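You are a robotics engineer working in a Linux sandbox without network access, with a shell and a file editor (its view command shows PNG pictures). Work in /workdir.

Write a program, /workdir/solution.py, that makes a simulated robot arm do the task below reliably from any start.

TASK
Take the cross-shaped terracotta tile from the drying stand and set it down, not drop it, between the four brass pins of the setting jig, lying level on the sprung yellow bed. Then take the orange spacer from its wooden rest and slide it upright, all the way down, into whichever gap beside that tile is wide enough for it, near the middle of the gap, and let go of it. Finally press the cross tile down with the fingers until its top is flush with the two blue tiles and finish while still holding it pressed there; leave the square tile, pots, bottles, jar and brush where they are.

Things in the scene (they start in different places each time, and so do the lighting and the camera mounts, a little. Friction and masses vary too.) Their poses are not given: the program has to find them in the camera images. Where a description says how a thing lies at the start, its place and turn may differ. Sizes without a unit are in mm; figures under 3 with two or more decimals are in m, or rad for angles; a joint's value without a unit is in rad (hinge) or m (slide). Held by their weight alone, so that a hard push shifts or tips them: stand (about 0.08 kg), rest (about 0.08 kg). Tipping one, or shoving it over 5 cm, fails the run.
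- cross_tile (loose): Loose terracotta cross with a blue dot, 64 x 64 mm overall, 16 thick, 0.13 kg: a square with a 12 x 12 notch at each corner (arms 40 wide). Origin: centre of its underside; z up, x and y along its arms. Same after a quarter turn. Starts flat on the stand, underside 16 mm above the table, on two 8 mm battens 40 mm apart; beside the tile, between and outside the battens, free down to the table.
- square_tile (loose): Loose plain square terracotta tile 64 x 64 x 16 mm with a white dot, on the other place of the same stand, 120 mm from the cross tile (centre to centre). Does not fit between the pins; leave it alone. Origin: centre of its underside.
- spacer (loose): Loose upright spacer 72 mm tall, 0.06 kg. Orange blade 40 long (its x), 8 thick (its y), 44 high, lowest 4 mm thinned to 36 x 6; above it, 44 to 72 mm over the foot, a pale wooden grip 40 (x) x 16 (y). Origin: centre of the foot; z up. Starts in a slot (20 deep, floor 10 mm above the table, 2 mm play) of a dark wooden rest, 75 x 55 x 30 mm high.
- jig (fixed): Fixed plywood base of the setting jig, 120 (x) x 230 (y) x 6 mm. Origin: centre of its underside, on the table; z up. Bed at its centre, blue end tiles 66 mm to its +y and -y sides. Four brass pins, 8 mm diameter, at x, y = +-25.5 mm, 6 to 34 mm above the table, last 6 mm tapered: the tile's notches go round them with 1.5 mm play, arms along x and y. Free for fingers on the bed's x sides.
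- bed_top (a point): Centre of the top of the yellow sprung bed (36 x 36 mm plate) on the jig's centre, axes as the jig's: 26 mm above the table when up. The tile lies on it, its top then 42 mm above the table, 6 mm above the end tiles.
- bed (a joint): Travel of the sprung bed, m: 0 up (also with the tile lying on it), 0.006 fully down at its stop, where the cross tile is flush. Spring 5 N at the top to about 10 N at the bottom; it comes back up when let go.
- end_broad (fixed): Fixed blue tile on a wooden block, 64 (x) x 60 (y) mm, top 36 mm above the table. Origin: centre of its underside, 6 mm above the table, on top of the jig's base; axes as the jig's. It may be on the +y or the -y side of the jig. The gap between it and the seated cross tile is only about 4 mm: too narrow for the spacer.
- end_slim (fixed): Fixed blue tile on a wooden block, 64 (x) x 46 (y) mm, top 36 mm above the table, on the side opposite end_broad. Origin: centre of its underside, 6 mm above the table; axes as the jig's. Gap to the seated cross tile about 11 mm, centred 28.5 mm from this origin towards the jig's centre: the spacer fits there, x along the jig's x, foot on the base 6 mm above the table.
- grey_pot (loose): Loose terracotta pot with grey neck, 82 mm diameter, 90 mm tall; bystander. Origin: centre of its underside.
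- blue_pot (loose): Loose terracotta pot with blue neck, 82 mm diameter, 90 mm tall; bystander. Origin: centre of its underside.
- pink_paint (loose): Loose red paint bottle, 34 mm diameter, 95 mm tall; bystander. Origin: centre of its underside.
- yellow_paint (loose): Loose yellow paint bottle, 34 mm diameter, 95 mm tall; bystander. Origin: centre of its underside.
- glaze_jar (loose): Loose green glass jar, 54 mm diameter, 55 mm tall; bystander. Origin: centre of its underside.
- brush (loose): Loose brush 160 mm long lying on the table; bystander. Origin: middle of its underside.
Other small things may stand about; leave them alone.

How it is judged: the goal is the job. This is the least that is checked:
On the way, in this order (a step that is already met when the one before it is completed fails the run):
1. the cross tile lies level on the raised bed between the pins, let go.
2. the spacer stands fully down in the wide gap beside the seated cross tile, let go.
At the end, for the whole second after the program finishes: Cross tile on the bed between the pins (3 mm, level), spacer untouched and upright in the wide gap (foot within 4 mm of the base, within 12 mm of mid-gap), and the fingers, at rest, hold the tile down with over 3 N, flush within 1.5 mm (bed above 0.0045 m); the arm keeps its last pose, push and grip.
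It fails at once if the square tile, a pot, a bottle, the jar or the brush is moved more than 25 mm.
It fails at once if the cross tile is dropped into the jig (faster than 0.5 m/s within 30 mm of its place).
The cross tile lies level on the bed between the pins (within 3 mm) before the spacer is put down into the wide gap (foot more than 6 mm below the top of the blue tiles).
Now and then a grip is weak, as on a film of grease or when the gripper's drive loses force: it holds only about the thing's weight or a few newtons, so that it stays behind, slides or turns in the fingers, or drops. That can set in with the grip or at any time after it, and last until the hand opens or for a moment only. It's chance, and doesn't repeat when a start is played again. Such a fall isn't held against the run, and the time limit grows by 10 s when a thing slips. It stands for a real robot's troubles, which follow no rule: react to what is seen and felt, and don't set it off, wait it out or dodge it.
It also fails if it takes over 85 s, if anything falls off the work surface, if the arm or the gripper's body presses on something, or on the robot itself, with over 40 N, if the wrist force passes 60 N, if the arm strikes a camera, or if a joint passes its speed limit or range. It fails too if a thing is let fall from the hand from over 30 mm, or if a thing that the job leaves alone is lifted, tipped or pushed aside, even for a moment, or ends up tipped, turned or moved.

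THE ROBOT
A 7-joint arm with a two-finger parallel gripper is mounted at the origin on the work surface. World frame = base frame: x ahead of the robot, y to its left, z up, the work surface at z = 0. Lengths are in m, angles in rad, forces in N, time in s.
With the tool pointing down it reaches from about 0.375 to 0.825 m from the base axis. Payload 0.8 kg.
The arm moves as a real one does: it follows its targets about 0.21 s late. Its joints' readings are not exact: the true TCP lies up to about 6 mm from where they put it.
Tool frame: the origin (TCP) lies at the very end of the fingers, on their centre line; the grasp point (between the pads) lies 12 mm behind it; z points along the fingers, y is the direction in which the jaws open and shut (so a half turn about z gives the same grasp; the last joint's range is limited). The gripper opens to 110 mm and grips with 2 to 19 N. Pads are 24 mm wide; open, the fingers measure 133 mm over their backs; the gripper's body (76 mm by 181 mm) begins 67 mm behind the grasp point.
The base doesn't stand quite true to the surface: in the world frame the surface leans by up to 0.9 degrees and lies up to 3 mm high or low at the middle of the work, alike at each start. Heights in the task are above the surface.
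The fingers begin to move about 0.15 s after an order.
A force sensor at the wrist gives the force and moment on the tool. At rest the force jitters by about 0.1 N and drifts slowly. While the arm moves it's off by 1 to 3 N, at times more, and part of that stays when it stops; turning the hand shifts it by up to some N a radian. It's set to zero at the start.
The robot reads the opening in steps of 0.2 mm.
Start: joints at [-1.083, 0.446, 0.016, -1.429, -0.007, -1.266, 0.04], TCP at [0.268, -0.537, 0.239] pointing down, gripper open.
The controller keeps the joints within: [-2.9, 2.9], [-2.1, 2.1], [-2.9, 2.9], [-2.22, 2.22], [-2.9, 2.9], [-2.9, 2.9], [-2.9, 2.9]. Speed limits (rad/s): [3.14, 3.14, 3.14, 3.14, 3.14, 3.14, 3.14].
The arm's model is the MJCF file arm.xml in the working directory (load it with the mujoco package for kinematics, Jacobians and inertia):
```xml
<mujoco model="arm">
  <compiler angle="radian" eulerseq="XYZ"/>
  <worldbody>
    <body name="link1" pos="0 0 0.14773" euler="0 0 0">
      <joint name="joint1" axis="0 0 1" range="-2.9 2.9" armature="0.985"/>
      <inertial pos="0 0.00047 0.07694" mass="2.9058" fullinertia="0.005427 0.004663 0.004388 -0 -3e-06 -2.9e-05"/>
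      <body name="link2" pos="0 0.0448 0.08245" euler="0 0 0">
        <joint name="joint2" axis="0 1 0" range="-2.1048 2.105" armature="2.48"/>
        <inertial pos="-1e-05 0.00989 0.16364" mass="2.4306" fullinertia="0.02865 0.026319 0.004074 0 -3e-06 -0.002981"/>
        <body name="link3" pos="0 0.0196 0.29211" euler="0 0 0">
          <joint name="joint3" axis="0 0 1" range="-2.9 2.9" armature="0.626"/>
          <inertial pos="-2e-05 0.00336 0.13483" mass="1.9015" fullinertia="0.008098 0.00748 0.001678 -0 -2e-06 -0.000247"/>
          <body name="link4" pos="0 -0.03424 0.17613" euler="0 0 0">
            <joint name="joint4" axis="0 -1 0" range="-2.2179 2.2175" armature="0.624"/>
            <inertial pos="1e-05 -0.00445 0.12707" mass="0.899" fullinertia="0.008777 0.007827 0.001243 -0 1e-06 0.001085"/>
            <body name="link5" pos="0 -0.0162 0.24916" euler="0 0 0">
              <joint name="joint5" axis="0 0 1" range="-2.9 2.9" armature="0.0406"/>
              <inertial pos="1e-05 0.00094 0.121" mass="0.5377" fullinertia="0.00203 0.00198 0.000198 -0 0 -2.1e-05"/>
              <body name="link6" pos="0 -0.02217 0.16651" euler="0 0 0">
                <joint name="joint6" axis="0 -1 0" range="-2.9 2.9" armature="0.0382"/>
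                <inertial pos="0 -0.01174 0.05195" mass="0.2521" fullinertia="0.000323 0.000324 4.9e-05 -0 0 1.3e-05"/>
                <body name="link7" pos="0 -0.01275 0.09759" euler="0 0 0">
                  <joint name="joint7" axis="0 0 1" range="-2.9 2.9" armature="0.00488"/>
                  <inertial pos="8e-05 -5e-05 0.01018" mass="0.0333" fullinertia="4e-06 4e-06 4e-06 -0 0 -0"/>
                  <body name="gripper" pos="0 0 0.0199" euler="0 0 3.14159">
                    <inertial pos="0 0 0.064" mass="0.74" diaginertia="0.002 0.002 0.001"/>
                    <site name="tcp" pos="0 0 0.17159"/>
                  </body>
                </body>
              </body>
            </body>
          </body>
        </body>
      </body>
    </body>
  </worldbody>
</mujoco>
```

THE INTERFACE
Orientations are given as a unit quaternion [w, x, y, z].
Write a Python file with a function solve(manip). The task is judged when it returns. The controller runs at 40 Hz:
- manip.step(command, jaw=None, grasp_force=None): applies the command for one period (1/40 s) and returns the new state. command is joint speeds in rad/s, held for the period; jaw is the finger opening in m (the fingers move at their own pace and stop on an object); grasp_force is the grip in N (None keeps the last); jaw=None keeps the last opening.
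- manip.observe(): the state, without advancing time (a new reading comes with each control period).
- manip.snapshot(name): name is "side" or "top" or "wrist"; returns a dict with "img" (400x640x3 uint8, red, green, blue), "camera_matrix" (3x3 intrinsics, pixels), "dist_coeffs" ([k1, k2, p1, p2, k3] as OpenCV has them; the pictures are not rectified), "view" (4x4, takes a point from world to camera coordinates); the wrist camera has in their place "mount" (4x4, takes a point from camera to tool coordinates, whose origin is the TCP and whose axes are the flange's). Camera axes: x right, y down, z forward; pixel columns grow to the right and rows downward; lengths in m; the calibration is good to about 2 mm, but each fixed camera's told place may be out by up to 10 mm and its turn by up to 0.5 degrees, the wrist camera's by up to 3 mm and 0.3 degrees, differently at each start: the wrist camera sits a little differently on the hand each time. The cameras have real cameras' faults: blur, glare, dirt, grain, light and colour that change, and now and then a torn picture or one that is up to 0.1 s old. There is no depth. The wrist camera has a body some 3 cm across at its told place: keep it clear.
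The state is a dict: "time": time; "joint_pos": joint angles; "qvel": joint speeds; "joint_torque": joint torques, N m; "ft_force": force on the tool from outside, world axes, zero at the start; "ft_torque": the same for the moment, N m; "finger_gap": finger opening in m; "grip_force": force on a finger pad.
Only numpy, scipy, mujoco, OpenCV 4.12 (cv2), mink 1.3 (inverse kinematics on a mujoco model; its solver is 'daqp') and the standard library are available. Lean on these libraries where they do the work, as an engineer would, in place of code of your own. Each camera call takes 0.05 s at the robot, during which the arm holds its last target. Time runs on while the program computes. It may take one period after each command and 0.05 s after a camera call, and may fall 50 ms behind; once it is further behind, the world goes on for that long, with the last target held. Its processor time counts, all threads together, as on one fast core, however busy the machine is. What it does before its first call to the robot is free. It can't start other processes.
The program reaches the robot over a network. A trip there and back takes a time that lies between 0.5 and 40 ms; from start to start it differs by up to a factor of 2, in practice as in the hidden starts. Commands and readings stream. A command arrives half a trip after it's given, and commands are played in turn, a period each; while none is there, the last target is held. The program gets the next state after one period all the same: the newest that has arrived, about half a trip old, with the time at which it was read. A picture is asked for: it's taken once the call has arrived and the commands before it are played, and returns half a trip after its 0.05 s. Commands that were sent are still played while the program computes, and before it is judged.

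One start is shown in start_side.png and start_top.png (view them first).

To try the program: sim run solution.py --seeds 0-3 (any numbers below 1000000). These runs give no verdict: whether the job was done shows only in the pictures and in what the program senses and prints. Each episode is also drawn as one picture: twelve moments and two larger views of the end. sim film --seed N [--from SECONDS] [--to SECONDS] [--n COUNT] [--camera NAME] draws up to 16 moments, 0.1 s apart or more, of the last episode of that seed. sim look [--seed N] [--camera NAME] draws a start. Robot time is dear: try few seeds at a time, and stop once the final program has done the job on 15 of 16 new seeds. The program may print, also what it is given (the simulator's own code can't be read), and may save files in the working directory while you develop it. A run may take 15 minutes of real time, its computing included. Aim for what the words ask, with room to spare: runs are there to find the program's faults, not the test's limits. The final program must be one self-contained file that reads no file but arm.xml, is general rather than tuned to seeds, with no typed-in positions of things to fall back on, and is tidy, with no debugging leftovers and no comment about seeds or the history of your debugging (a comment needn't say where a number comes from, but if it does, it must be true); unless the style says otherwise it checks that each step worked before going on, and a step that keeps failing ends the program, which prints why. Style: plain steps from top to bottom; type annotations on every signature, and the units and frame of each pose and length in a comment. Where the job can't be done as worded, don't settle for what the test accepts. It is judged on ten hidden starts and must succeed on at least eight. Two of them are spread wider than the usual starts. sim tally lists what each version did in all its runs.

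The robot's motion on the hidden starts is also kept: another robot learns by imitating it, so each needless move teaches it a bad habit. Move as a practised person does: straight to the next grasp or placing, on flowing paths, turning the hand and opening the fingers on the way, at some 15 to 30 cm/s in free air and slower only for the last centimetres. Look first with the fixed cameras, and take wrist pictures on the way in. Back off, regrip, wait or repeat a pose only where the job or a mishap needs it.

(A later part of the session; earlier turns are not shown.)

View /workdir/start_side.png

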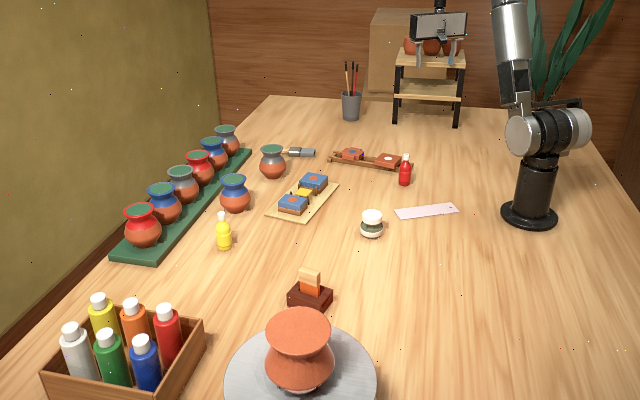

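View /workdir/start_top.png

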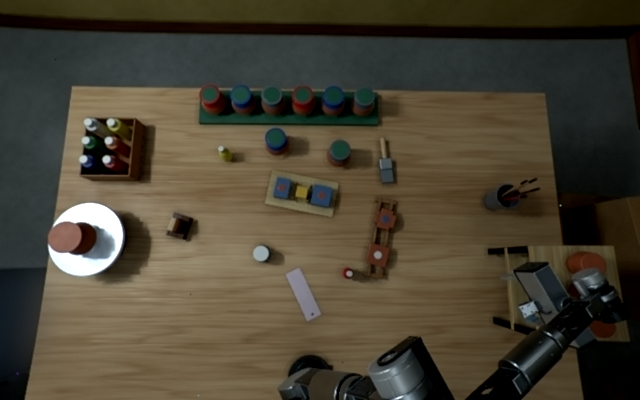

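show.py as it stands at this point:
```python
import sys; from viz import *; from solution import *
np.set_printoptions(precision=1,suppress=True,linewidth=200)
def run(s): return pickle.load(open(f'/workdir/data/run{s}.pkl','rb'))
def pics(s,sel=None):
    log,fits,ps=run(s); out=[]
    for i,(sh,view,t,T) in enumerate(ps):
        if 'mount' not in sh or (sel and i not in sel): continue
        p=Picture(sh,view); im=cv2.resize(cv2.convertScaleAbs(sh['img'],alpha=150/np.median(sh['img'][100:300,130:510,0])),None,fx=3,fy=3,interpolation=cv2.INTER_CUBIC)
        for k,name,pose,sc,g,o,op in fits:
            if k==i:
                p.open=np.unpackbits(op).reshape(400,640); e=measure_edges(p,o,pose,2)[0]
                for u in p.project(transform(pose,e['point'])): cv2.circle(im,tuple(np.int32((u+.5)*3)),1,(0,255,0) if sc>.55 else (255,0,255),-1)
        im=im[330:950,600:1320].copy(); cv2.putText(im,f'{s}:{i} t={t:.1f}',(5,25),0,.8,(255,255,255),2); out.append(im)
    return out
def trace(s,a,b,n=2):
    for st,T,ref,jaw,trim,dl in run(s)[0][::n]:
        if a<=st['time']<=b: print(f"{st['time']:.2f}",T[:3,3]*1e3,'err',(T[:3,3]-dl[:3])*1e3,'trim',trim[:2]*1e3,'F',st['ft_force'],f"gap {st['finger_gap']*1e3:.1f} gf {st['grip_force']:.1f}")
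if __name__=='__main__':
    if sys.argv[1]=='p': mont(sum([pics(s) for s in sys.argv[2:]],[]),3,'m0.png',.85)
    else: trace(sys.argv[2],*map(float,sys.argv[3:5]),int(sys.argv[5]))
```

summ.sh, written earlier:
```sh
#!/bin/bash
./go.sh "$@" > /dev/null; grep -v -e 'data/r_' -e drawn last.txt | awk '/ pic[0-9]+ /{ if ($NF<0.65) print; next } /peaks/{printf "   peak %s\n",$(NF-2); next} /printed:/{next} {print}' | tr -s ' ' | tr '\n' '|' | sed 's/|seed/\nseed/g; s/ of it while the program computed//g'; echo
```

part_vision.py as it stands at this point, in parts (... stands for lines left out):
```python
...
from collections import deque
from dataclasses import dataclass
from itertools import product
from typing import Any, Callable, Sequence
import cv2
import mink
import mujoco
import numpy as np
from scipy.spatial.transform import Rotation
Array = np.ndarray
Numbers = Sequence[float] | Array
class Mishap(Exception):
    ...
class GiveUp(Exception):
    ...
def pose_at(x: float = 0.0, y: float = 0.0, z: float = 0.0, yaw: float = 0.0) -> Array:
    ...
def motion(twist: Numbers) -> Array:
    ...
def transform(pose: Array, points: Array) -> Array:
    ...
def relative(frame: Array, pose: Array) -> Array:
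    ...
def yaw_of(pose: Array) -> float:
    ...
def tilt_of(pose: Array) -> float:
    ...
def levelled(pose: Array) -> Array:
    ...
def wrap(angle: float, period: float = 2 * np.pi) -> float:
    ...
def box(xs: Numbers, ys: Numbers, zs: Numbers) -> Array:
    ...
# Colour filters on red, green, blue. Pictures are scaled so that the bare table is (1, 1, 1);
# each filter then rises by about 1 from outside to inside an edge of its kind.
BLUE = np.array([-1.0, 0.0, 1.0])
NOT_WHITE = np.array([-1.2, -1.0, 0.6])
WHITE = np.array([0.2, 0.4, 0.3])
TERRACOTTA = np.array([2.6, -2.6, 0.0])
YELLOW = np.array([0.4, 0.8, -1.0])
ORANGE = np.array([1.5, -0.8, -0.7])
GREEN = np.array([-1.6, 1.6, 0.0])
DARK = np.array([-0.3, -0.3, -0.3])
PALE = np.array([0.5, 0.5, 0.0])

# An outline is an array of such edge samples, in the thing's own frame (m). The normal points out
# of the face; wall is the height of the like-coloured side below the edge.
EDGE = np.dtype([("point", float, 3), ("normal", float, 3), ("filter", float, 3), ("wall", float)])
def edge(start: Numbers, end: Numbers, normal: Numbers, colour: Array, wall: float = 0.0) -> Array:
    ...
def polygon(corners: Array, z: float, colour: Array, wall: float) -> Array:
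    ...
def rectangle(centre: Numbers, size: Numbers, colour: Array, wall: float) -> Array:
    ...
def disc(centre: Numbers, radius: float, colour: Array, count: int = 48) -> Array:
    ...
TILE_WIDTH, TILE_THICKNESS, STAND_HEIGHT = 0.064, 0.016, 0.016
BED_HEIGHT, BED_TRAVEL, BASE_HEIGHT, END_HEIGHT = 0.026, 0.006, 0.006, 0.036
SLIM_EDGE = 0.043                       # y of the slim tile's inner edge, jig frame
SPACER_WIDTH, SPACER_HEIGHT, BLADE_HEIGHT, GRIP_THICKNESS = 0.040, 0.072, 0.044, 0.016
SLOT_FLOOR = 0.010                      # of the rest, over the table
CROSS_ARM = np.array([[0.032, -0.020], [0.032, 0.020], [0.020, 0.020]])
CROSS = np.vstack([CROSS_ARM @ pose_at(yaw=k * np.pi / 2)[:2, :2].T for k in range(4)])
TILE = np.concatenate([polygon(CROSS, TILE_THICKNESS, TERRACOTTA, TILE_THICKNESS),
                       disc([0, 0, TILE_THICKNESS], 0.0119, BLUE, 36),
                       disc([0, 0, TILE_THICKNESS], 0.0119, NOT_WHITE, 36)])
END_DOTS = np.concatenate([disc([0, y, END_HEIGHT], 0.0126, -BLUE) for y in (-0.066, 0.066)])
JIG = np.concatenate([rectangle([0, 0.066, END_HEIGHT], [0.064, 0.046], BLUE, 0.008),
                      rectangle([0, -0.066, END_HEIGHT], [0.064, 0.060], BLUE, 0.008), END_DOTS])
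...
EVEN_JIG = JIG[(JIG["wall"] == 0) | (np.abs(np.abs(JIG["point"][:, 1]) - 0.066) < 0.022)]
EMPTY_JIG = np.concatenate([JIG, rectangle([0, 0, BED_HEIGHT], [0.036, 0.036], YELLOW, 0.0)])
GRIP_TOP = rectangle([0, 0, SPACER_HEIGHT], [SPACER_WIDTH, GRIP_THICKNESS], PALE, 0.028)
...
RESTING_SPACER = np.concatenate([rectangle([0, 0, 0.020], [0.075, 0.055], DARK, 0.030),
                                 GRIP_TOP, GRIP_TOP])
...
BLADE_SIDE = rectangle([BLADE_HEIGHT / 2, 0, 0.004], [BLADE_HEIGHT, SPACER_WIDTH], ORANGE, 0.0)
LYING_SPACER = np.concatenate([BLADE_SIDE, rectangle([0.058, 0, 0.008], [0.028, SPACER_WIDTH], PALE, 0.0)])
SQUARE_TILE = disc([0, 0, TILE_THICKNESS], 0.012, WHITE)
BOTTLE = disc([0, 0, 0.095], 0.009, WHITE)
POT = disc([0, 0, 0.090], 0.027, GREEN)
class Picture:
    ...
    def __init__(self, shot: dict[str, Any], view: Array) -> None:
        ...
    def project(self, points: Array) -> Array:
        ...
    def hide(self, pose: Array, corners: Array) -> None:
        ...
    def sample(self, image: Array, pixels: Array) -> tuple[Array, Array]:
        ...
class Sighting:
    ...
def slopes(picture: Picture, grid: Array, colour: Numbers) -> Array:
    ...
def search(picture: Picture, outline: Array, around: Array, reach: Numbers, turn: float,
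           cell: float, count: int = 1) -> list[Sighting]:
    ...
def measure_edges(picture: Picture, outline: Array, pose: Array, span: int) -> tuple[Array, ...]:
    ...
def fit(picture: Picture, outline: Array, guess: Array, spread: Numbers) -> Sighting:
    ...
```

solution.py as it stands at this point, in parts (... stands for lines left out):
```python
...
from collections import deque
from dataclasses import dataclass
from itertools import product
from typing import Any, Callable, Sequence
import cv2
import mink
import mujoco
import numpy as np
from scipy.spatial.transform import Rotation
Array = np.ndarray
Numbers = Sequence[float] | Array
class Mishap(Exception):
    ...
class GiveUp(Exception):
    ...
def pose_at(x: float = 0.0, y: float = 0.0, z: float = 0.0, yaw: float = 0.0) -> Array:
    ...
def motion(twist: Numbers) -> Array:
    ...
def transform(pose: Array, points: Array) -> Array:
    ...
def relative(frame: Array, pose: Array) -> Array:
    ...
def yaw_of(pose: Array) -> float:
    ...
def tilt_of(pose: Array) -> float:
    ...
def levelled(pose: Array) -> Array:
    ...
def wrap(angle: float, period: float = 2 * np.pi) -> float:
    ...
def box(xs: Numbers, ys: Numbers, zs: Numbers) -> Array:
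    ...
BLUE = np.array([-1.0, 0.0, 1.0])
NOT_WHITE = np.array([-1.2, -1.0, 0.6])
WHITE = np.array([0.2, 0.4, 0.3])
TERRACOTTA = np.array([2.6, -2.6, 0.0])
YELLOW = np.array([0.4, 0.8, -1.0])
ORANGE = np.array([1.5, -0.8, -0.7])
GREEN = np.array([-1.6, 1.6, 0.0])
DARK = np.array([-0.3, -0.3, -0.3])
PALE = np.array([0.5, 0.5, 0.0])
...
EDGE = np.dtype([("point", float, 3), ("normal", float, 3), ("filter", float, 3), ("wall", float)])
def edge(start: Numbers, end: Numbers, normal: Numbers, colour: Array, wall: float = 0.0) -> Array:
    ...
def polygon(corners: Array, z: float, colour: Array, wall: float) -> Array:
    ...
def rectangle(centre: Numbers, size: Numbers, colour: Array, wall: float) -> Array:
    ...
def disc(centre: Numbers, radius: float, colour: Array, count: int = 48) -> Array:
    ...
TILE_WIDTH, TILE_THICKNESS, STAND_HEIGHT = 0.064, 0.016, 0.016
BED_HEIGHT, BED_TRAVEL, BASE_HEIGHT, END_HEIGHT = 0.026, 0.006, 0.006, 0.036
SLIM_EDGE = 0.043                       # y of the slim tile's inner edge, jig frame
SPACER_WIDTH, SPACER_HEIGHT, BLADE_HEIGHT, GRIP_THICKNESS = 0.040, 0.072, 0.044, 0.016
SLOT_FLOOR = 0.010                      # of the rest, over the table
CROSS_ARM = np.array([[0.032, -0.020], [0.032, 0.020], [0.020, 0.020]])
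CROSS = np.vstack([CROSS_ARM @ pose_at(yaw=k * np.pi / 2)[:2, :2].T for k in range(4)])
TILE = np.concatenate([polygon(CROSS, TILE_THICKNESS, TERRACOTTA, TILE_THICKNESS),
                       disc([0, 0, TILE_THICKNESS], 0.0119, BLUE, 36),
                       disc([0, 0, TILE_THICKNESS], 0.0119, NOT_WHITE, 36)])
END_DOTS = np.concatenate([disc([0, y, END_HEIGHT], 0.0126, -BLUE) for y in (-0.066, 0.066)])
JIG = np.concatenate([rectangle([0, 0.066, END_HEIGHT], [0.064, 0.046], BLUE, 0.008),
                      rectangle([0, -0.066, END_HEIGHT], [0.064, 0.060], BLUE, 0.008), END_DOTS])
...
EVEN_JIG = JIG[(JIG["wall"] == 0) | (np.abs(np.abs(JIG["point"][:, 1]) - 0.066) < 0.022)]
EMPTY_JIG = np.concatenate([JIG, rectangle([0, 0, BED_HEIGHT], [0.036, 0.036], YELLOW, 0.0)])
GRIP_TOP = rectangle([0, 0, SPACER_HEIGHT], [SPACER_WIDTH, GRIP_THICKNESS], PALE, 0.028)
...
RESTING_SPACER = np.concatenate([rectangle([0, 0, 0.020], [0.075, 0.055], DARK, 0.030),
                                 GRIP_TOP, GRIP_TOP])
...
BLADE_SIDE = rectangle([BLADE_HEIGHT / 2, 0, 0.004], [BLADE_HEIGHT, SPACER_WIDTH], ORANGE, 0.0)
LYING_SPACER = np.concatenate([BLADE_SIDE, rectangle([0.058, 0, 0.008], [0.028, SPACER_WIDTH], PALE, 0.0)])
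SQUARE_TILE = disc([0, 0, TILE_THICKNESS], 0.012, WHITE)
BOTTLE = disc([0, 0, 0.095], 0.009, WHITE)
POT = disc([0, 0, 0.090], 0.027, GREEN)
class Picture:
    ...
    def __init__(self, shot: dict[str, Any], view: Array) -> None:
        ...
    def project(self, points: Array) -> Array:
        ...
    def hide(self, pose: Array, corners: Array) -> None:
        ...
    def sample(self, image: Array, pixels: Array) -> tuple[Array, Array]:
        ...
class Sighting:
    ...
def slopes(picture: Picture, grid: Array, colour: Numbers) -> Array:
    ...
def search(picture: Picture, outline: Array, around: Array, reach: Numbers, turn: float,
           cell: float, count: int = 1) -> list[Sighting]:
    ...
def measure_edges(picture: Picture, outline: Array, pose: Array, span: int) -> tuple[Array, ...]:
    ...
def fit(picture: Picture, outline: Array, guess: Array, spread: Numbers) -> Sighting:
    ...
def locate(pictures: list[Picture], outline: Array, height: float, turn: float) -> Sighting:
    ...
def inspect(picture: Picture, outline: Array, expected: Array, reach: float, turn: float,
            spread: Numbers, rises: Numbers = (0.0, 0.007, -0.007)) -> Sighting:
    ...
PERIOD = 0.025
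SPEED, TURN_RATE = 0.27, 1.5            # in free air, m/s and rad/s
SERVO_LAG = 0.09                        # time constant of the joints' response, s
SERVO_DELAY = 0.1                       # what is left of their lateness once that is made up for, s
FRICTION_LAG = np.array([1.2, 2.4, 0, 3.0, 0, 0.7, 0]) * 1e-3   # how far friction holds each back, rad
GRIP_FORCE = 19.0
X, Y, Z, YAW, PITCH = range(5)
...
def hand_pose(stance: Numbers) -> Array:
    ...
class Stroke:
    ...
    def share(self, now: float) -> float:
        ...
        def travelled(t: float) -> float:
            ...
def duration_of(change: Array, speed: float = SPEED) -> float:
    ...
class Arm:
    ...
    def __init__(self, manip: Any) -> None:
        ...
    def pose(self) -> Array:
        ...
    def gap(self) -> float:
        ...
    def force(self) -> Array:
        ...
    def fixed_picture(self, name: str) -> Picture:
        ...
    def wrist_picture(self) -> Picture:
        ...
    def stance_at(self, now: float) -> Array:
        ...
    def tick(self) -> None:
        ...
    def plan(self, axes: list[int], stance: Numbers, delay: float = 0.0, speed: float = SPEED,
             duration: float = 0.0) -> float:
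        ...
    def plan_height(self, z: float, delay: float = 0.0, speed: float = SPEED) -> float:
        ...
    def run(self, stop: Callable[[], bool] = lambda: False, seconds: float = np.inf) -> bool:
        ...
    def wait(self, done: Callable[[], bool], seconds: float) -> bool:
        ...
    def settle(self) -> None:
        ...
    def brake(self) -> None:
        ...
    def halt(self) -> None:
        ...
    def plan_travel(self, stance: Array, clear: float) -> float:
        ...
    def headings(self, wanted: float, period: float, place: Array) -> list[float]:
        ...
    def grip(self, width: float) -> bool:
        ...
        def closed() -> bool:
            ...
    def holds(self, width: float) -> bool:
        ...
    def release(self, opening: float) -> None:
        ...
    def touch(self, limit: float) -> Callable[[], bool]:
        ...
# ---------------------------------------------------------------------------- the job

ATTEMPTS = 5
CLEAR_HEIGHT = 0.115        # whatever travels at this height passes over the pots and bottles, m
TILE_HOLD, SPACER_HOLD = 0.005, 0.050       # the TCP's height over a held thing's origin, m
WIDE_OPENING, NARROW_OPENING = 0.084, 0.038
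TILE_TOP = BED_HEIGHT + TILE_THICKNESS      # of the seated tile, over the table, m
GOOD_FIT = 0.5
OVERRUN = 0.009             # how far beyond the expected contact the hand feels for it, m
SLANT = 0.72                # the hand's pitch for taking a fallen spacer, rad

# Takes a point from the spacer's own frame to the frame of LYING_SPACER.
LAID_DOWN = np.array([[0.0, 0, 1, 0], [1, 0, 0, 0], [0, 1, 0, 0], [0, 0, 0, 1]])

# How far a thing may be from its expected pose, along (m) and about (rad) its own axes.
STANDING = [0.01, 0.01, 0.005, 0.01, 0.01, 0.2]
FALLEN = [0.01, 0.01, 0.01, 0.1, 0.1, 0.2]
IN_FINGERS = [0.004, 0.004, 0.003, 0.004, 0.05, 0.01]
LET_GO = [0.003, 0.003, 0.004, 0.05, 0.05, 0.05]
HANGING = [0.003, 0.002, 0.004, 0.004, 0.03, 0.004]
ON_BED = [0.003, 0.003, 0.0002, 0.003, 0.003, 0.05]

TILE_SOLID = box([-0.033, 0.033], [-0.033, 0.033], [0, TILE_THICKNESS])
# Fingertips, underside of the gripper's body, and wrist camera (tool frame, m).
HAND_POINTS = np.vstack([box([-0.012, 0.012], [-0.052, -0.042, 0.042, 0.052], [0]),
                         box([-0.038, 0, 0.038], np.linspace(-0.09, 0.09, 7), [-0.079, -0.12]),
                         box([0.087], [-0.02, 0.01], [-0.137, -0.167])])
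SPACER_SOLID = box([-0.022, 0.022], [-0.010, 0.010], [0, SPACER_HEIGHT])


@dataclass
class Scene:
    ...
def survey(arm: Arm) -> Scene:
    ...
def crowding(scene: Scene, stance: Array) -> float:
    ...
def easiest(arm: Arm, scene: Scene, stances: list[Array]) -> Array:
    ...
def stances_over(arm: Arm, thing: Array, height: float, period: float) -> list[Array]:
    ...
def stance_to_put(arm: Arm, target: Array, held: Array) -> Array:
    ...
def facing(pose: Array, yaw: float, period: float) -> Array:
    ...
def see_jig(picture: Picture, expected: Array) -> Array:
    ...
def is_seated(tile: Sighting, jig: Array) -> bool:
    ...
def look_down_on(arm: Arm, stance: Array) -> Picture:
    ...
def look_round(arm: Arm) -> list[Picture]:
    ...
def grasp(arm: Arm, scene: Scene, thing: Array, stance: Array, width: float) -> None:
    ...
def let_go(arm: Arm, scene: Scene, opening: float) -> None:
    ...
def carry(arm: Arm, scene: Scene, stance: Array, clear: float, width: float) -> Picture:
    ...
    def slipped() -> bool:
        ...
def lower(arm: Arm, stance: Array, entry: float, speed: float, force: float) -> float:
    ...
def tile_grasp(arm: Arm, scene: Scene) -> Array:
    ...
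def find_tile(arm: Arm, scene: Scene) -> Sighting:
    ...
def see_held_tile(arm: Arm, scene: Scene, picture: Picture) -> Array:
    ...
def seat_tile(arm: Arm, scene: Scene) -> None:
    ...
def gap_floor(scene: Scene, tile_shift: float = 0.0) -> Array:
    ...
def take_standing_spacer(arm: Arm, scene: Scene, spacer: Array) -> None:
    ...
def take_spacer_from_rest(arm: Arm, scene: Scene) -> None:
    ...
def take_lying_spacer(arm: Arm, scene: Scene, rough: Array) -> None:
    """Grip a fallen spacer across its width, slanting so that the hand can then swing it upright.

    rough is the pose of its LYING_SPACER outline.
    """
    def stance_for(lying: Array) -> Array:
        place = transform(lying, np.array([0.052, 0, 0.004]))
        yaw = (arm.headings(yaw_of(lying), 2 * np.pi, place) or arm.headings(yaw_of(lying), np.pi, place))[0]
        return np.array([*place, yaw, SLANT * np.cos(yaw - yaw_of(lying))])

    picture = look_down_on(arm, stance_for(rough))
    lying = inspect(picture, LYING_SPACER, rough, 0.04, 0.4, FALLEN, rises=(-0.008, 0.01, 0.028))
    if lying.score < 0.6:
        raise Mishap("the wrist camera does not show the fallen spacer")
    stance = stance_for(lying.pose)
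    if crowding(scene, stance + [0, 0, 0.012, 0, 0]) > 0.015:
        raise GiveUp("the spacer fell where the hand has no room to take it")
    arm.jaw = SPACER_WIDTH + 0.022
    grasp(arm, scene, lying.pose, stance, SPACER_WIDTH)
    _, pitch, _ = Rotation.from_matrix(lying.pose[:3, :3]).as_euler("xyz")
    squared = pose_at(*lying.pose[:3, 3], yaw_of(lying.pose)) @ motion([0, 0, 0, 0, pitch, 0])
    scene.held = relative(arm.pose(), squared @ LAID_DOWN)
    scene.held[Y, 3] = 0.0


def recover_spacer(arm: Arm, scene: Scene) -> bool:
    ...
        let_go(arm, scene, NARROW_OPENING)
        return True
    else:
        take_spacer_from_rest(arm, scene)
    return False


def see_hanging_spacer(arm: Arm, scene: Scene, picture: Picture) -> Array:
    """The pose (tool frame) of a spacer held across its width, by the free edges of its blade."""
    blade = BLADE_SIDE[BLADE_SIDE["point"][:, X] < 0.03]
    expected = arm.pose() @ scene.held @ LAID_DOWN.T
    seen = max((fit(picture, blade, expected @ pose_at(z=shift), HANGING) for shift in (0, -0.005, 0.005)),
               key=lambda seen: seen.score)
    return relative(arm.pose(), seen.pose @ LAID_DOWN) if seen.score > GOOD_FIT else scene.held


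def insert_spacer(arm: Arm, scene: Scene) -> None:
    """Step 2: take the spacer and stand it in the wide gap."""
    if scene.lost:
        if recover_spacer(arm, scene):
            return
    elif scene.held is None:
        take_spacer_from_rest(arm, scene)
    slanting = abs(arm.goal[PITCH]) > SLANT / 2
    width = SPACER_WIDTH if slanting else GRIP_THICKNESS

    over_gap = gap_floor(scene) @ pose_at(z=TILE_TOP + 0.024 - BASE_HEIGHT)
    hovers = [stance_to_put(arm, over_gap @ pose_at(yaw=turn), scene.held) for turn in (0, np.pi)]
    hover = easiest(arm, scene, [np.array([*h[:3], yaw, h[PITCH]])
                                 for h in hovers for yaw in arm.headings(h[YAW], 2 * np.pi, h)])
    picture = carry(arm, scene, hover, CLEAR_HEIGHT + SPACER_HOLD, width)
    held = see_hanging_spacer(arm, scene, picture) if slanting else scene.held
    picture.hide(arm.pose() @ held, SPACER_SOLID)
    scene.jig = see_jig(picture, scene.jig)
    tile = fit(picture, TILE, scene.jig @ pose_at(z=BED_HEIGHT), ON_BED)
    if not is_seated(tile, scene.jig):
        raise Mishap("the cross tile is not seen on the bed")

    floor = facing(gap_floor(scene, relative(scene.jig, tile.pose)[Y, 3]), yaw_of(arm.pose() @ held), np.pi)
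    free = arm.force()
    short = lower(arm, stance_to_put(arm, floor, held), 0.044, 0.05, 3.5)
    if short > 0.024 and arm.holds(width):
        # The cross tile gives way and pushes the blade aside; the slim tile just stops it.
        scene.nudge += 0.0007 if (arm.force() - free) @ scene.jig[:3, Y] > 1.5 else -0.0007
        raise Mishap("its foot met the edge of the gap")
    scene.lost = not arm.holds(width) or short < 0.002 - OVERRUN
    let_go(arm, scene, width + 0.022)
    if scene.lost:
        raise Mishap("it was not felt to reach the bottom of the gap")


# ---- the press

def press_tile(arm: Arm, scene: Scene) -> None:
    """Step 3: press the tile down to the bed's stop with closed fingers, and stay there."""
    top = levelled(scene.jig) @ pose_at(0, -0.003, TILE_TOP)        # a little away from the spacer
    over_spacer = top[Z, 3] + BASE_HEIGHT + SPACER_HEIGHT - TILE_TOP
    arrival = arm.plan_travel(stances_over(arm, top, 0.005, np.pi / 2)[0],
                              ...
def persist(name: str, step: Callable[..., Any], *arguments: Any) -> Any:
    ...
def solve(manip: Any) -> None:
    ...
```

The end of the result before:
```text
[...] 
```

```bash
cd /workdir; grep -A24 -E '^seed 3[0-2]:' last.txt | grep -E 'LYING|seed|\?'; python - <<'E'
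from show import *
mont(pics(30,[6,9,10])+pics(31,[6,9,10])+pics(32,[6,9,10])+pics(33,[6,9,13]),4,'m0.png',.66)
t=run(32)[2][9][2]; trace(32,t+1,t+3,4)
E
sim film --seed 30 --from 14 --to 20 --n 12 --camera side
```

View /workdir/pics/m0.png

```text
seed 30: ran (21.63 s, 0.55 s of it while the program computed)
      t=14.7 pic9 LYING_SPACER [478.8 270.8   5.1] yaw -71.4 tilt 4.8 score 0.87
      t=19.0 pic10 ? [615.8 -50.1  69.2] yaw 112.1 tilt 90.1 score 0.94
      t=19.0 pic10 ? [615.6 -50.4  68.6] yaw 111.9 tilt 90.1 score 0.94
      t=19.0 pic10 ? [615.9 -49.9  69.8] yaw 114.9 tilt 90.1 score 0.88
      t=19.4 pic11 ? [615.8 -48.6  68.8] yaw 131.6 tilt 90.1 score 1.00
      t=19.4 pic11 ? [615.2 -52.5  68.8] yaw 149.2 tilt 90.0 score 0.00
      t=19.4 pic11 ? [615.9 -48.4  69.5] yaw 131.2 tilt 90.1 score 1.00
seed 31: ran (21.37 s, 0.47 s of it while the program computed)
seed 32: ran (22.69 s, 0.91 s of it while the program computed)
16.06 [581.4  62.5  59.5] err [-2.5 -0.3 -2.8] trim [0. 0.] F [ 0.1 -0.1  0.4] gap 37.0 gf 0.0
16.16 [581.9  62.5  59.8] err [-2.  -0.3 -2.5] trim [0. 0.] F [ 0.4 -0.1  0. ] gap 25.9 gf 0.0
16.26 [582.9  62.6  60.4] err [-0.9 -0.2 -1.9] trim [0. 0.] F [0.7 0.1 0.2] gap 12.2 gf 0.0
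16.36 [583.6  62.6  60.8] err [-0.2 -0.1 -1.5] trim [0. 0.] F [0.4 0.  0.1] gap 1.9 gf 0.0
16.46 [584.   62.7  61.2] err [ 0.2 -0.1 -1.1] trim [0. 0.] F [0.3 0.  0.3] gap 0.4 gf 0.0
16.56 [584.4  62.7  61.9] err [ 0.6 -0.1 -0.4] trim [0. 0.] F [0.5 0.1 0.3] gap 0.4 gf 0.0
16.66 [584.7  62.7  62.4] err [ 0.8 -0.1  0.1] trim [0. 0.] F [ 0.5 -0.1  0.1] gap 3.5 gf 0.0
16.76 [584.8  62.7  62.7] err [ 1.  -0.1  0.4] trim [0. 0.] F [ 0.  -0.2  0.2] gap 15.5 gf 0.0
16.86 [585.   62.8  63.6] err [ 1.2 -0.   1.2] trim [0. 0.] F [ 0.4  0.2 -0.3] gap 19.8 gf 0.0
16.96 [584.7  62.7  71.2] err [ 0.8 -0.1  3.9] trim [0. 0.] F [-0.8  0.7 -1.4] gap 29.0 gf 0.0
17.06 [585.4  62.6  89.7] err [ 1.5 -0.2  5.9] trim [0. 0.] F [ 0.1 -0.4 -0.5] gap 42.7 gf 0.0
17.16 [587.1  62.7 109.9] err [ 3.2 -0.1  6.1] trim [0. 0.] F [ 0.4 -0.2  1. ] gap 56.8 gf 0.0
17.26 [587.6  62.7 119.3] err [ 3.8 -0.1  5.3] trim [0. 0.] F [-0.2 -0.   1.5] gap 71.0 gf 0.0
17.66 [584.8  62.7 118.3] err [ 1.  -0.1  3.3] trim [0. 0.] F [-0.4 -1.1 -0.3] gap 84.0 gf 0.0
17.76 [584.1  62.8 117.4] err [0.3 0.1 2.4] trim [0. 0.] F [ 0.3 -0.7  0.1] gap 84.0 gf 0.0
17.86 [583.   63.1 112.8] err [-0.9  0.3 -0.5] trim [0. 0.] F [-0.3 -0.4  0.3] gap 78.3 gf 0.0
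17.96 [582.5  63.2 101.2] err [-1.2  0.3 -3. ] trim [0. 0.] F [ 0.  -0.5  0.3] gap 65.1 gf 0.0
picture: /workdir/pics/part_1_30.png
```

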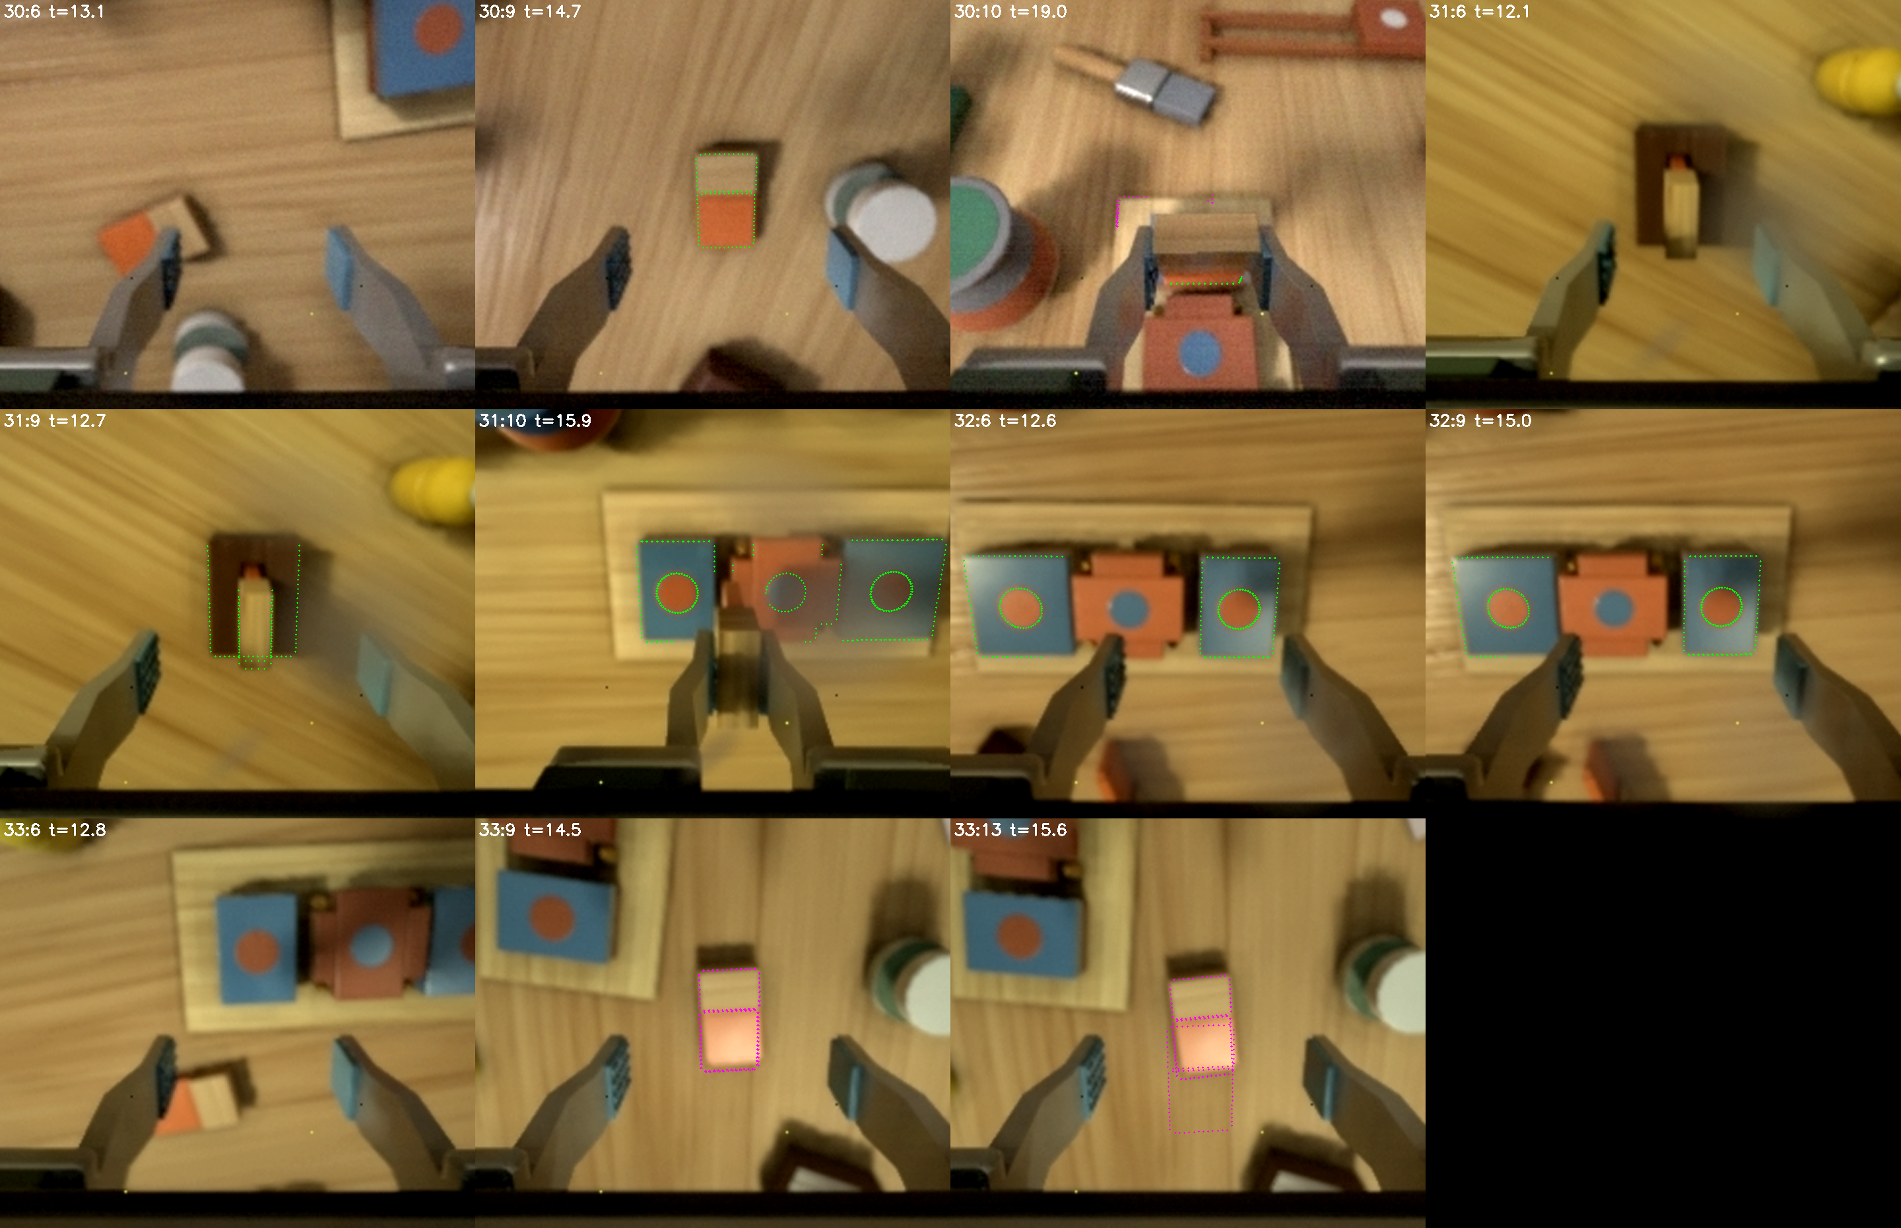

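```bash
cd /workdir; python - <<'E'
s=open('part_task.py').read()
i=s.index('    over_gap = gap_floor(scene)'); j=s.index('    picture = carry(arm, scene, hover, CLEAR_HEIGHT + SPACER_HOLD')
s=s[:i]+'''    stances = [stance_to_put(arm, gap_floor(scene) @ pose_at(yaw=turn), scene.held) for turn in (0, np.pi)]
    hover = easiest(arm, scene, [np.array([*stance[:3], yaw, stance[PITCH]]) for stance in stances
                                 for yaw in arm.headings(stance[YAW], 2 * np.pi, stance)])
    hover[Z] += TILE_TOP - BASE_HEIGHT + 0.024
    if slanting:        # the hand would hide the jig, so look from beside it
        hover[:3] += facing(levelled(scene.jig), np.pi, np.pi)[:3, :3] @ [0.075, 0, 0.02]
'''+s[j:]
s=s.replace('if lying.score < 0.6:','if lying.score < GOOD_FIT:')
open('part_task.py','w').write(s)
s=open('part_vision.py').read().replace('ORANGE = np.array([1.5, -0.8, -0.7])','ORANGE = np.array([1.8, -1.1, -0.2])')
open('part_vision.py','w').write(s)
E
./summ.sh 30-30 inj.py;  ./summ.sh 33-35 inj.py; python - <<'E'
from show import *
mont(sum([pics(s,[9,10]) for s in (30,33,34,35)],[]),4,'m0.png',.66)
E
```

View /workdir/pics/m0.png

```text
seed 30: ran (16.67 s, 0.51 s)| peak 3.34,| on bed [ -73. -294.9 17.1] False| short -0.2 [-0.2 0.5 2. ]| on bed [ 0.7 -1.1 25.8] True| Inserting the spacer: it slipped out of the fingers| Stopped: the spacer fell where the hand has no room to take it| end [ 0.3 0.1 -0.2] min grip in carry 18.97168278694153|1 run|
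seed 33: ran (27.82 s, 0.58 s)| peak 12.63,| on bed [ -60.2 -431.2 15.7] False| short 0.9 [-1.5 -0.1 1.6]| on bed [ 1.2 0.6 28. ] True| Inserting the spacer: it slipped out of the fingers| on bed [ 2.2 0.5 26. ] True| short 24.8 [-2.5 3. 13.1]| Inserting the spacer: its foot met the edge of the gap| on bed [ 2.3 0.4 26. ] True| short 25.5 [-1.3 2.1 10.6]| Inserting the spacer: its foot met the edge of the gap| on bed [ 2.3 0.5 26. ] True| short 27.8 [-2.1 1.6 8.6]| Inserting the spacer: its foot met the edge of the gap| on bed [ 2.2 0.4 26. ] True| short 24.7 [-0.9 2.3 10.3]| Inserting the spacer: its foot met the edge of the gap| Stopped: Inserting the spacer failed 5 times| end [-0.9 2.3 10.3] min grip in carry 18.919606804847717
seed 34: ran (22.22 s, 0.61 s)| peak 24.99,| on bed [-174.4 -417. 16.6] False| short -0.5 [0.3 0.7 3.5]| on bed [-0.3 -0.3 26.6] True| Inserting the spacer: it slipped out of the fingers| t=19.6 pic10 ? [523.6 96.8 93. ] yaw 164.5 tilt 90.1 score 0.00| t=19.6 pic10 EVEN_JIG [590.4 147.6 11.4] yaw -174.9 tilt 0.2 score 0.00| t=19.6 pic10 EVEN_JIG [585.1 145.9 13.5] yaw -170.6 tilt 0.0 score 0.00| t=19.6 pic10 JIG [597.3 144.2 2.8] yaw -177.9 tilt 0.1 score 0.00| Inserting the spacer: the wrist camera does not show the jig| t=20.0 pic11 ? [523.4 97.9 92.7] yaw -179.5 tilt 90.0 score 0.00| t=20.0 pic11 JIG [594.3 146.5 9.6] yaw -177.6 tilt 0.1 score 0.00| Inserting the spacer: the wrist camera does not show the jig| t=20.4 pic12 ? [523.4 98. 92.7] yaw -176.8 tilt 90.0 score 0.00| t=20.4 pic12 JIG [594. 146.6 9.7] yaw -177.4 tilt 0.1 score 0.00| Inserting the spacer: the wrist camera does not show the jig| t=20.8 pic13 ? [523.4 98. 92.7] yaw -177.1 tilt 90.0 score 0.00| t=20.8 pic13 JIG [594.2 146.4 9.6] yaw -177.5 tilt 0.1 score 0.00| Inserting the spacer: the wrist camera does not show the jig| Stopped: Inserting the spacer failed 5 times| end [-0.2 -0.5 -0.9] min grip in carry 18.875458538532257
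seed 35: ran (19.46 s, 0.53 s)| peak 4.8,| on bed [ -59.7 -411.8 15. ] False| Seating the cross tile: it slipped out of the fingers| on bed [ -59.8 -411.9 15. ] False| short 0.6 [-2.4 1. 3.1]| on bed [-0.9 0.1 26.6] True| t=12.7 pic9 RESTING_SPACER [449.7 310.9 14. ] yaw -32.1 tilt 0.3 score 0.63| Inserting the spacer: it slipped out of the fingers| Stopped: the spacer fell where the hand has no room to take it| end [-0.1 0.3 -0. ] min grip in carry 12.608123123645782|3 run|
```

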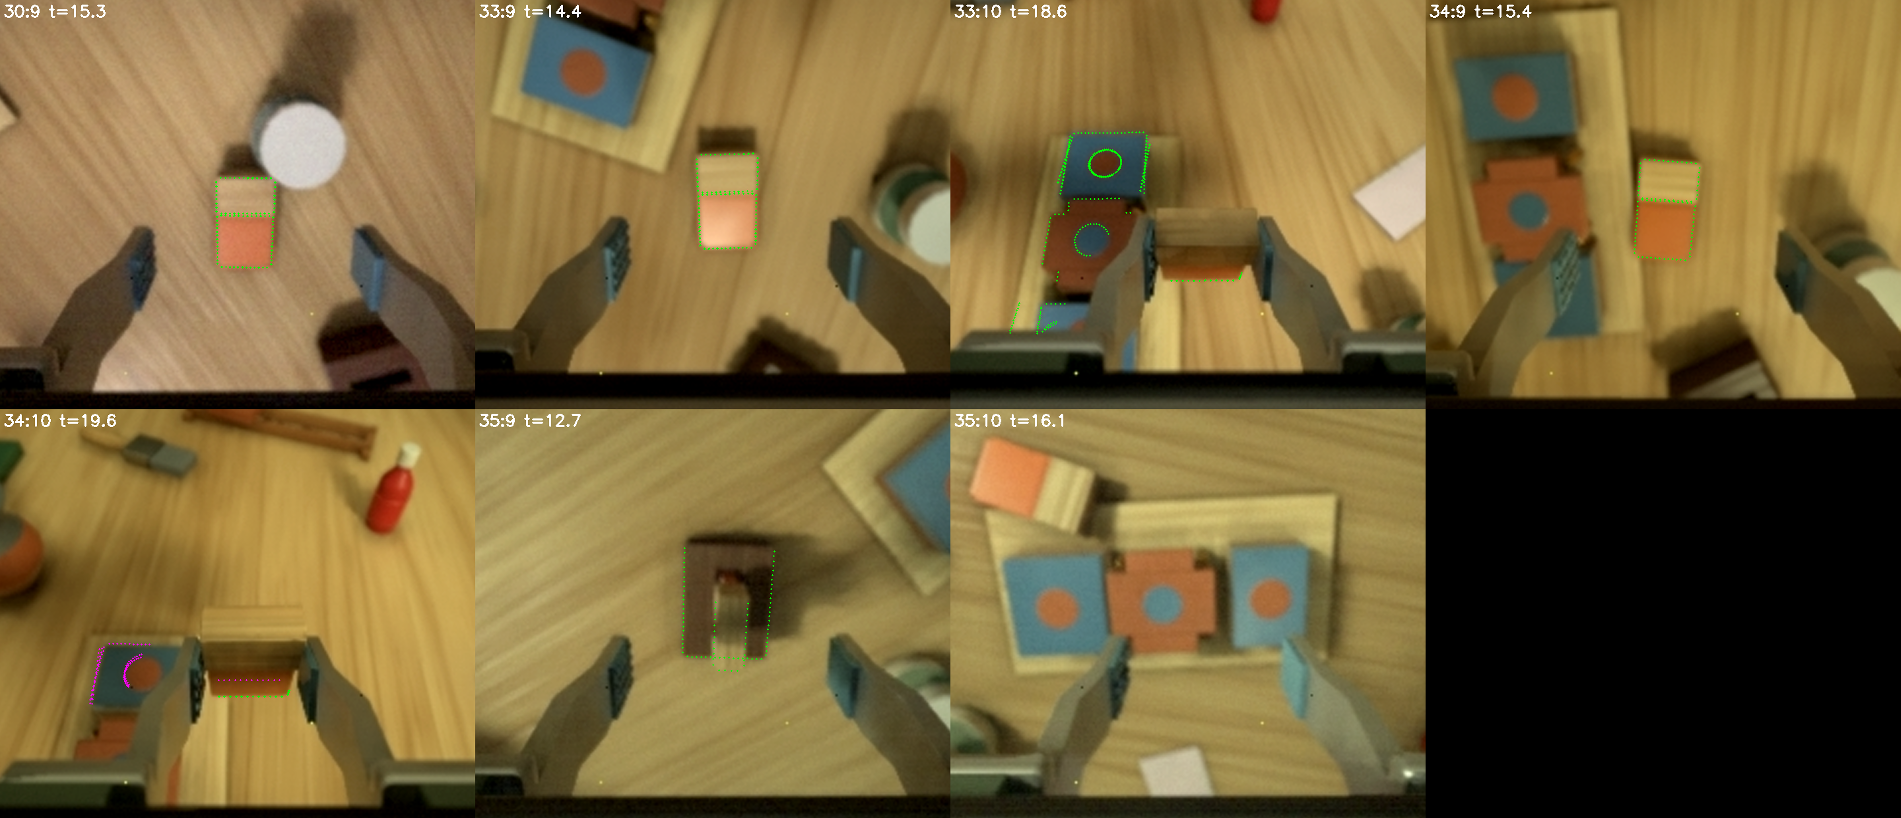

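```bash
cd /workdir; python - <<'E'
s=open('part_task.py').read()
def rep(a,b,new):
    global s
    i=s.index(a); j=s.index(b,i); s=s[:i]+new+s[j:]
rep('def see_hanging_spacer(','# ---- the press','''def bring_upright_spacer(arm: Arm, scene: Scene) -> tuple[Array, Array]:
    """Carry the spacer over the gap and look; returns its pose in the tool frame and the gap's floor."""
    hover = stances_over(arm, gap_floor(scene), GAP_HOVER + SPACER_HOLD, np.pi)[0]
    picture = carry(arm, scene, hover, CLEAR_HEIGHT + SPACER_HOLD, GRIP_THICKNESS)
    picture.hide(arm.pose() @ scene.held, SPACER_SOLID)
    scene.jig = see_jig(picture, scene.jig)
    tile = fit(picture, TILE, scene.jig @ pose_at(z=BED_HEIGHT), ON_BED)
    if not is_seated(tile, scene.jig):
        raise Mishap("the cross tile is not seen on the bed")
    return scene.held, gap_floor(scene, relative(scene.jig, tile.pose)[Y, 3])


def bring_slanting_spacer(arm: Arm, scene: Scene) -> tuple[Array, Array]:
    """As bring_upright_spacer, for one taken lying. The hand leans over the broad end tile."""
    hover = max((stance_to_put(arm, gap_floor(scene) @ pose_at(z=GAP_HOVER, yaw=turn), scene.held)
                 for turn in (0, np.pi)), key=lambda stance: np.sin(stance[YAW] - yaw_of(scene.jig)))
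    hover[YAW] = wrap(hover[YAW])
    picture = carry(arm, scene, hover, CLEAR_HEIGHT + SPACER_HOLD, SPACER_WIDTH)

    free_end = BLADE_SIDE[BLADE_SIDE["point"][:, X] < 0.02]
    expected = arm.pose() @ scene.held @ LAID_DOWN.T
    blade = max((fit(picture, free_end, expected @ pose_at(z=shift), HANGING) for shift in (0, -0.005, 0.005)),
                key=lambda seen: seen.score)
    spacer = (blade.pose if blade.score > GOOD_FIT else expected) @ LAID_DOWN
    picture.hide(spacer, SPACER_SOLID)

    # The hand hides the end tiles, so the cross tile has to tell where the jig is.
    bed = scene.jig @ pose_at(z=BED_HEIGHT)
    tile = inspect(picture, TILE, bed, 0.014, 0.0, STANDING)
    if tile.score < GOOD_FIT:
        raise Mishap("the cross tile is not seen on the bed")
    scene.jig = pose_at(*(tile.pose - bed)[:3, 3]) @ scene.jig
    return relative(arm.pose(), spacer), gap_floor(scene)


def insert_spacer(arm: Arm, scene: Scene) -> None:
    """Step 2: take the spacer and stand it in the wide gap."""
    if scene.lost:
        if recover_spacer(arm, scene):
            return
    elif scene.held is None:
        take_spacer_from_rest(arm, scene)

    slanting = abs(arm.goal[PITCH]) > SLANT / 2
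    width = SPACER_WIDTH if slanting else GRIP_THICKNESS
    held, floor = (bring_slanting_spacer if slanting else bring_upright_spacer)(arm, scene)

    hard_stop = arm.touch(6.5)
    stance = stance_to_put(arm, facing(floor, yaw_of(arm.pose() @ held), np.pi), held)
    short = lower(arm, stance, 0.044, 0.05, 3.5)
    if short > 0.021 and arm.holds(width):
        # The slim tile stops the blade hard; the cross tile gives way on its spring.
        scene.nudge += -0.0009 if hard_stop() else 0.0009
        raise Mishap("its foot met the edge of the gap")
    scene.lost = not arm.holds(width) or short < 0.002 - OVERRUN
    let_go(arm, scene, width + 0.022)
    if scene.lost:
        raise Mishap("it was not felt to reach the bottom of the gap")


''')
rep('    def stance_for(lying','    picture = look_down_on(arm, stance_for','''    def stance_for(lying: Array) -> Array:
        place = transform(lying, np.array([0.052, 0, 0.004]))
        headings = arm.headings(yaw_of(lying), 2 * np.pi, place)
        if not headings:
            raise GiveUp("the spacer fell pointing a way that the wrist cannot turn to")
        return np.array([*place, headings[0], SLANT])

''')
s=s.replace('GOOD_FIT = 0.5\n','GAP_HOVER = 0.060           # height of the spacer\'s foot over the gap\'s floor for the last look, m\nGOOD_FIT = 0.5\n')
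s=s.replace('[-0.052, -0.042, 0.042, 0.052]','[-0.052, -0.042, 0.042, 0.052]')
open('part_task.py','w').write(s)
E
./summ.sh 33-34 inj.py;  ./summ.sh 36-38 inj.py
```

```text
seed 33: ran (22.09 s, 0.51 s)| peak 3.05,| on bed [ -60.2 -431.1 15.5] False| short 1.0 [-2. -0.1 2.3]| on bed [ 1.1 0.6 28. ] True| Inserting the spacer: it slipped out of the fingers| t=19.5 pic10 ? [561.4 149.1 85.5] yaw -104.0 tilt 94.5 score 0.59| t=19.5 pic10 ? [560.9 159.9 86.8] yaw -104.3 tilt 94.5 score 0.05| t=19.5 pic10 TILE [560.9 81.8 29.6] yaw -7.8 tilt 0.0 score 0.00| t=19.5 pic10 TILE [546.9 81.8 36.6] yaw -7.8 tilt 0.0 score 0.00| t=19.5 pic10 TILE [562.9 81.8 22.6] yaw -7.8 tilt 0.0 score 0.00| Inserting the spacer: the cross tile is not seen on the bed| t=19.9 pic11 ? [561.3 148.9 85.5] yaw -104.0 tilt 94.6 score 0.61| t=19.9 pic11 ? [561.1 159.1 86.7] yaw -104.2 tilt 94.5 score 0.04| t=19.9 pic11 TILE [548.9 81.8 29.6] yaw -7.8 tilt 0.0 score 0.00| t=19.9 pic11 TILE [542.9 81.8 36.6] yaw -7.8 tilt 0.0 score 0.00| t=19.9 pic11 TILE [564.9 81.8 22.6] yaw -7.8 tilt 0.0 score 0.00| Inserting the spacer: the cross tile is not seen on the bed| t=20.3 pic12 ? [561.5 149.1 84.9] yaw -102.6 tilt 94.6 score 0.63| t=20.3 pic12 ? [559.9 159.1 86.1] yaw -102.8 tilt 94.5 score 0.05| t=20.3 pic12 ? [560.4 148.8 85.6] yaw -102.6 tilt 94.6 score 0.62| t=20.3 pic12 TILE [548.9 81.8 29.6] yaw -7.8 tilt 0.0 score 0.00| t=20.3 pic12 TILE [542.9 81.8 36.6] yaw -7.8 tilt 0.0 score 0.00| t=20.3 pic12 TILE [564.9 81.8 22.6] yaw -7.8 tilt 0.0 score 0.00| Inserting the spacer: the cross tile is not seen on the bed| t=20.7 pic13 ? [561. 149.5 84.5] yaw -101.6 tilt 94.6 score 0.64| t=20.7 pic13 ? [559.3 151.6 83.8] yaw -101.8 tilt 94.6 score 0.58| t=20.7 pic13 ? [560.4 149.2 85.2] yaw -101.6 tilt 94.6 score 0.56| t=20.7 pic13 TILE [556.9 81.8 29.6] yaw -7.8 tilt 0.0 score 0.00| t=20.7 pic13 TILE [542.9 81.8 36.6] yaw -7.8 tilt 0.0 score 0.00| t=20.7 pic13 TILE [566.9 81.8 22.6] yaw -7.8 tilt 0.0 score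 0.00| Inserting the spacer: the cross tile is not seen on the bed| Stopped: Inserting the spacer failed 5 times| end [-0.4 -1.1 -1.2] min grip in carry 18.918514251708984
seed 34: ran (26.52 s, 0.44 s)| peak 19.03,| on bed [-174.5 -417. 16.7] False| short -0.5 [0.5 1.4 3.3]| on bed [-0.2 -0. 26.9] True| Inserting the spacer: it slipped out of the fingers| short 26.1 [ 0.8 -2.3 3. ]| Inserting the spacer: its foot met the edge of the gap| t=21.3 pic11 ? [599.4 112.4 72.2] yaw -146.0 tilt 89.8 score 0.06| short 19.0 [-1.8 2.5 7.1]| Done: the tile is held flush and the spacer stands in the wide gap.| end [-2.8 0.7 10.5] min grip in carry 15.491493344306946|2 run|
seed 36: ran (27.14 s, 0.82 s)| peak 34.25,| on bed [ 91.5 -327.4 17. ] False| short 1.6 [-0.5 0. 2.1]| on bed [-0. 0.6 27.6] True| Inserting the spacer: it slipped out of the fingers| Inserting the spacer: the fingers met something on the way down| Inserting the spacer: the fingers met something on the way down| Inserting the spacer: the fingers met something on the way down| Inserting the spacer: the fingers met something on the way down| Stopped: Inserting the spacer failed 5 times| end [-4.5 -0.6 6.2] min grip in carry 6.910106912255287
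seed 37: ran (22.79 s, 1.01 s)| peak 5.52,| on bed [ -39. -265.7 15.1] False| short 0.6 [-1.7 0.3 4.2]| on bed [ 1.3 -0.1 27.1] True| Inserting the spacer: it slipped out of the fingers| Inserting the spacer: the fingers did not close on it properly| Inserting the spacer: the fingers did not close on it properly| Inserting the spacer: the fingers did not close on it properly| Inserting the spacer: the fingers did not close on it properly| Stopped: Inserting the spacer failed 5 times| end [-0.2 -0.1 0.1] min grip in carry 18.952979743480682
seed 38: ran (28.93 s, 0.68 s)| peak 21.15,| on bed [-120.1 -219.5 16.1] False| short 0.3 [-0.6 0.2 3.3]| on bed [-1.3 -0.3 26.4] True| t=9.0 pic5 RESTING_SPACER [511.6 243.2 17.9] yaw -29.8 tilt 0.4 score 0.51| Inserting the spacer: it slipped out of the fingers| Inserting the spacer: it slipped out of the fingers| t=22.9 pic14 ? [ 440.5 -100.9 69.4] yaw 171.0 tilt 90.0 score 0.00| short -4.2 [-1.7 0.9 5.7]| Done: the tile is held flush and the spacer stands in the wide gap.| end [-3.5 3.6 20.5] min grip in carry 4.174521267414093|3 run|
```

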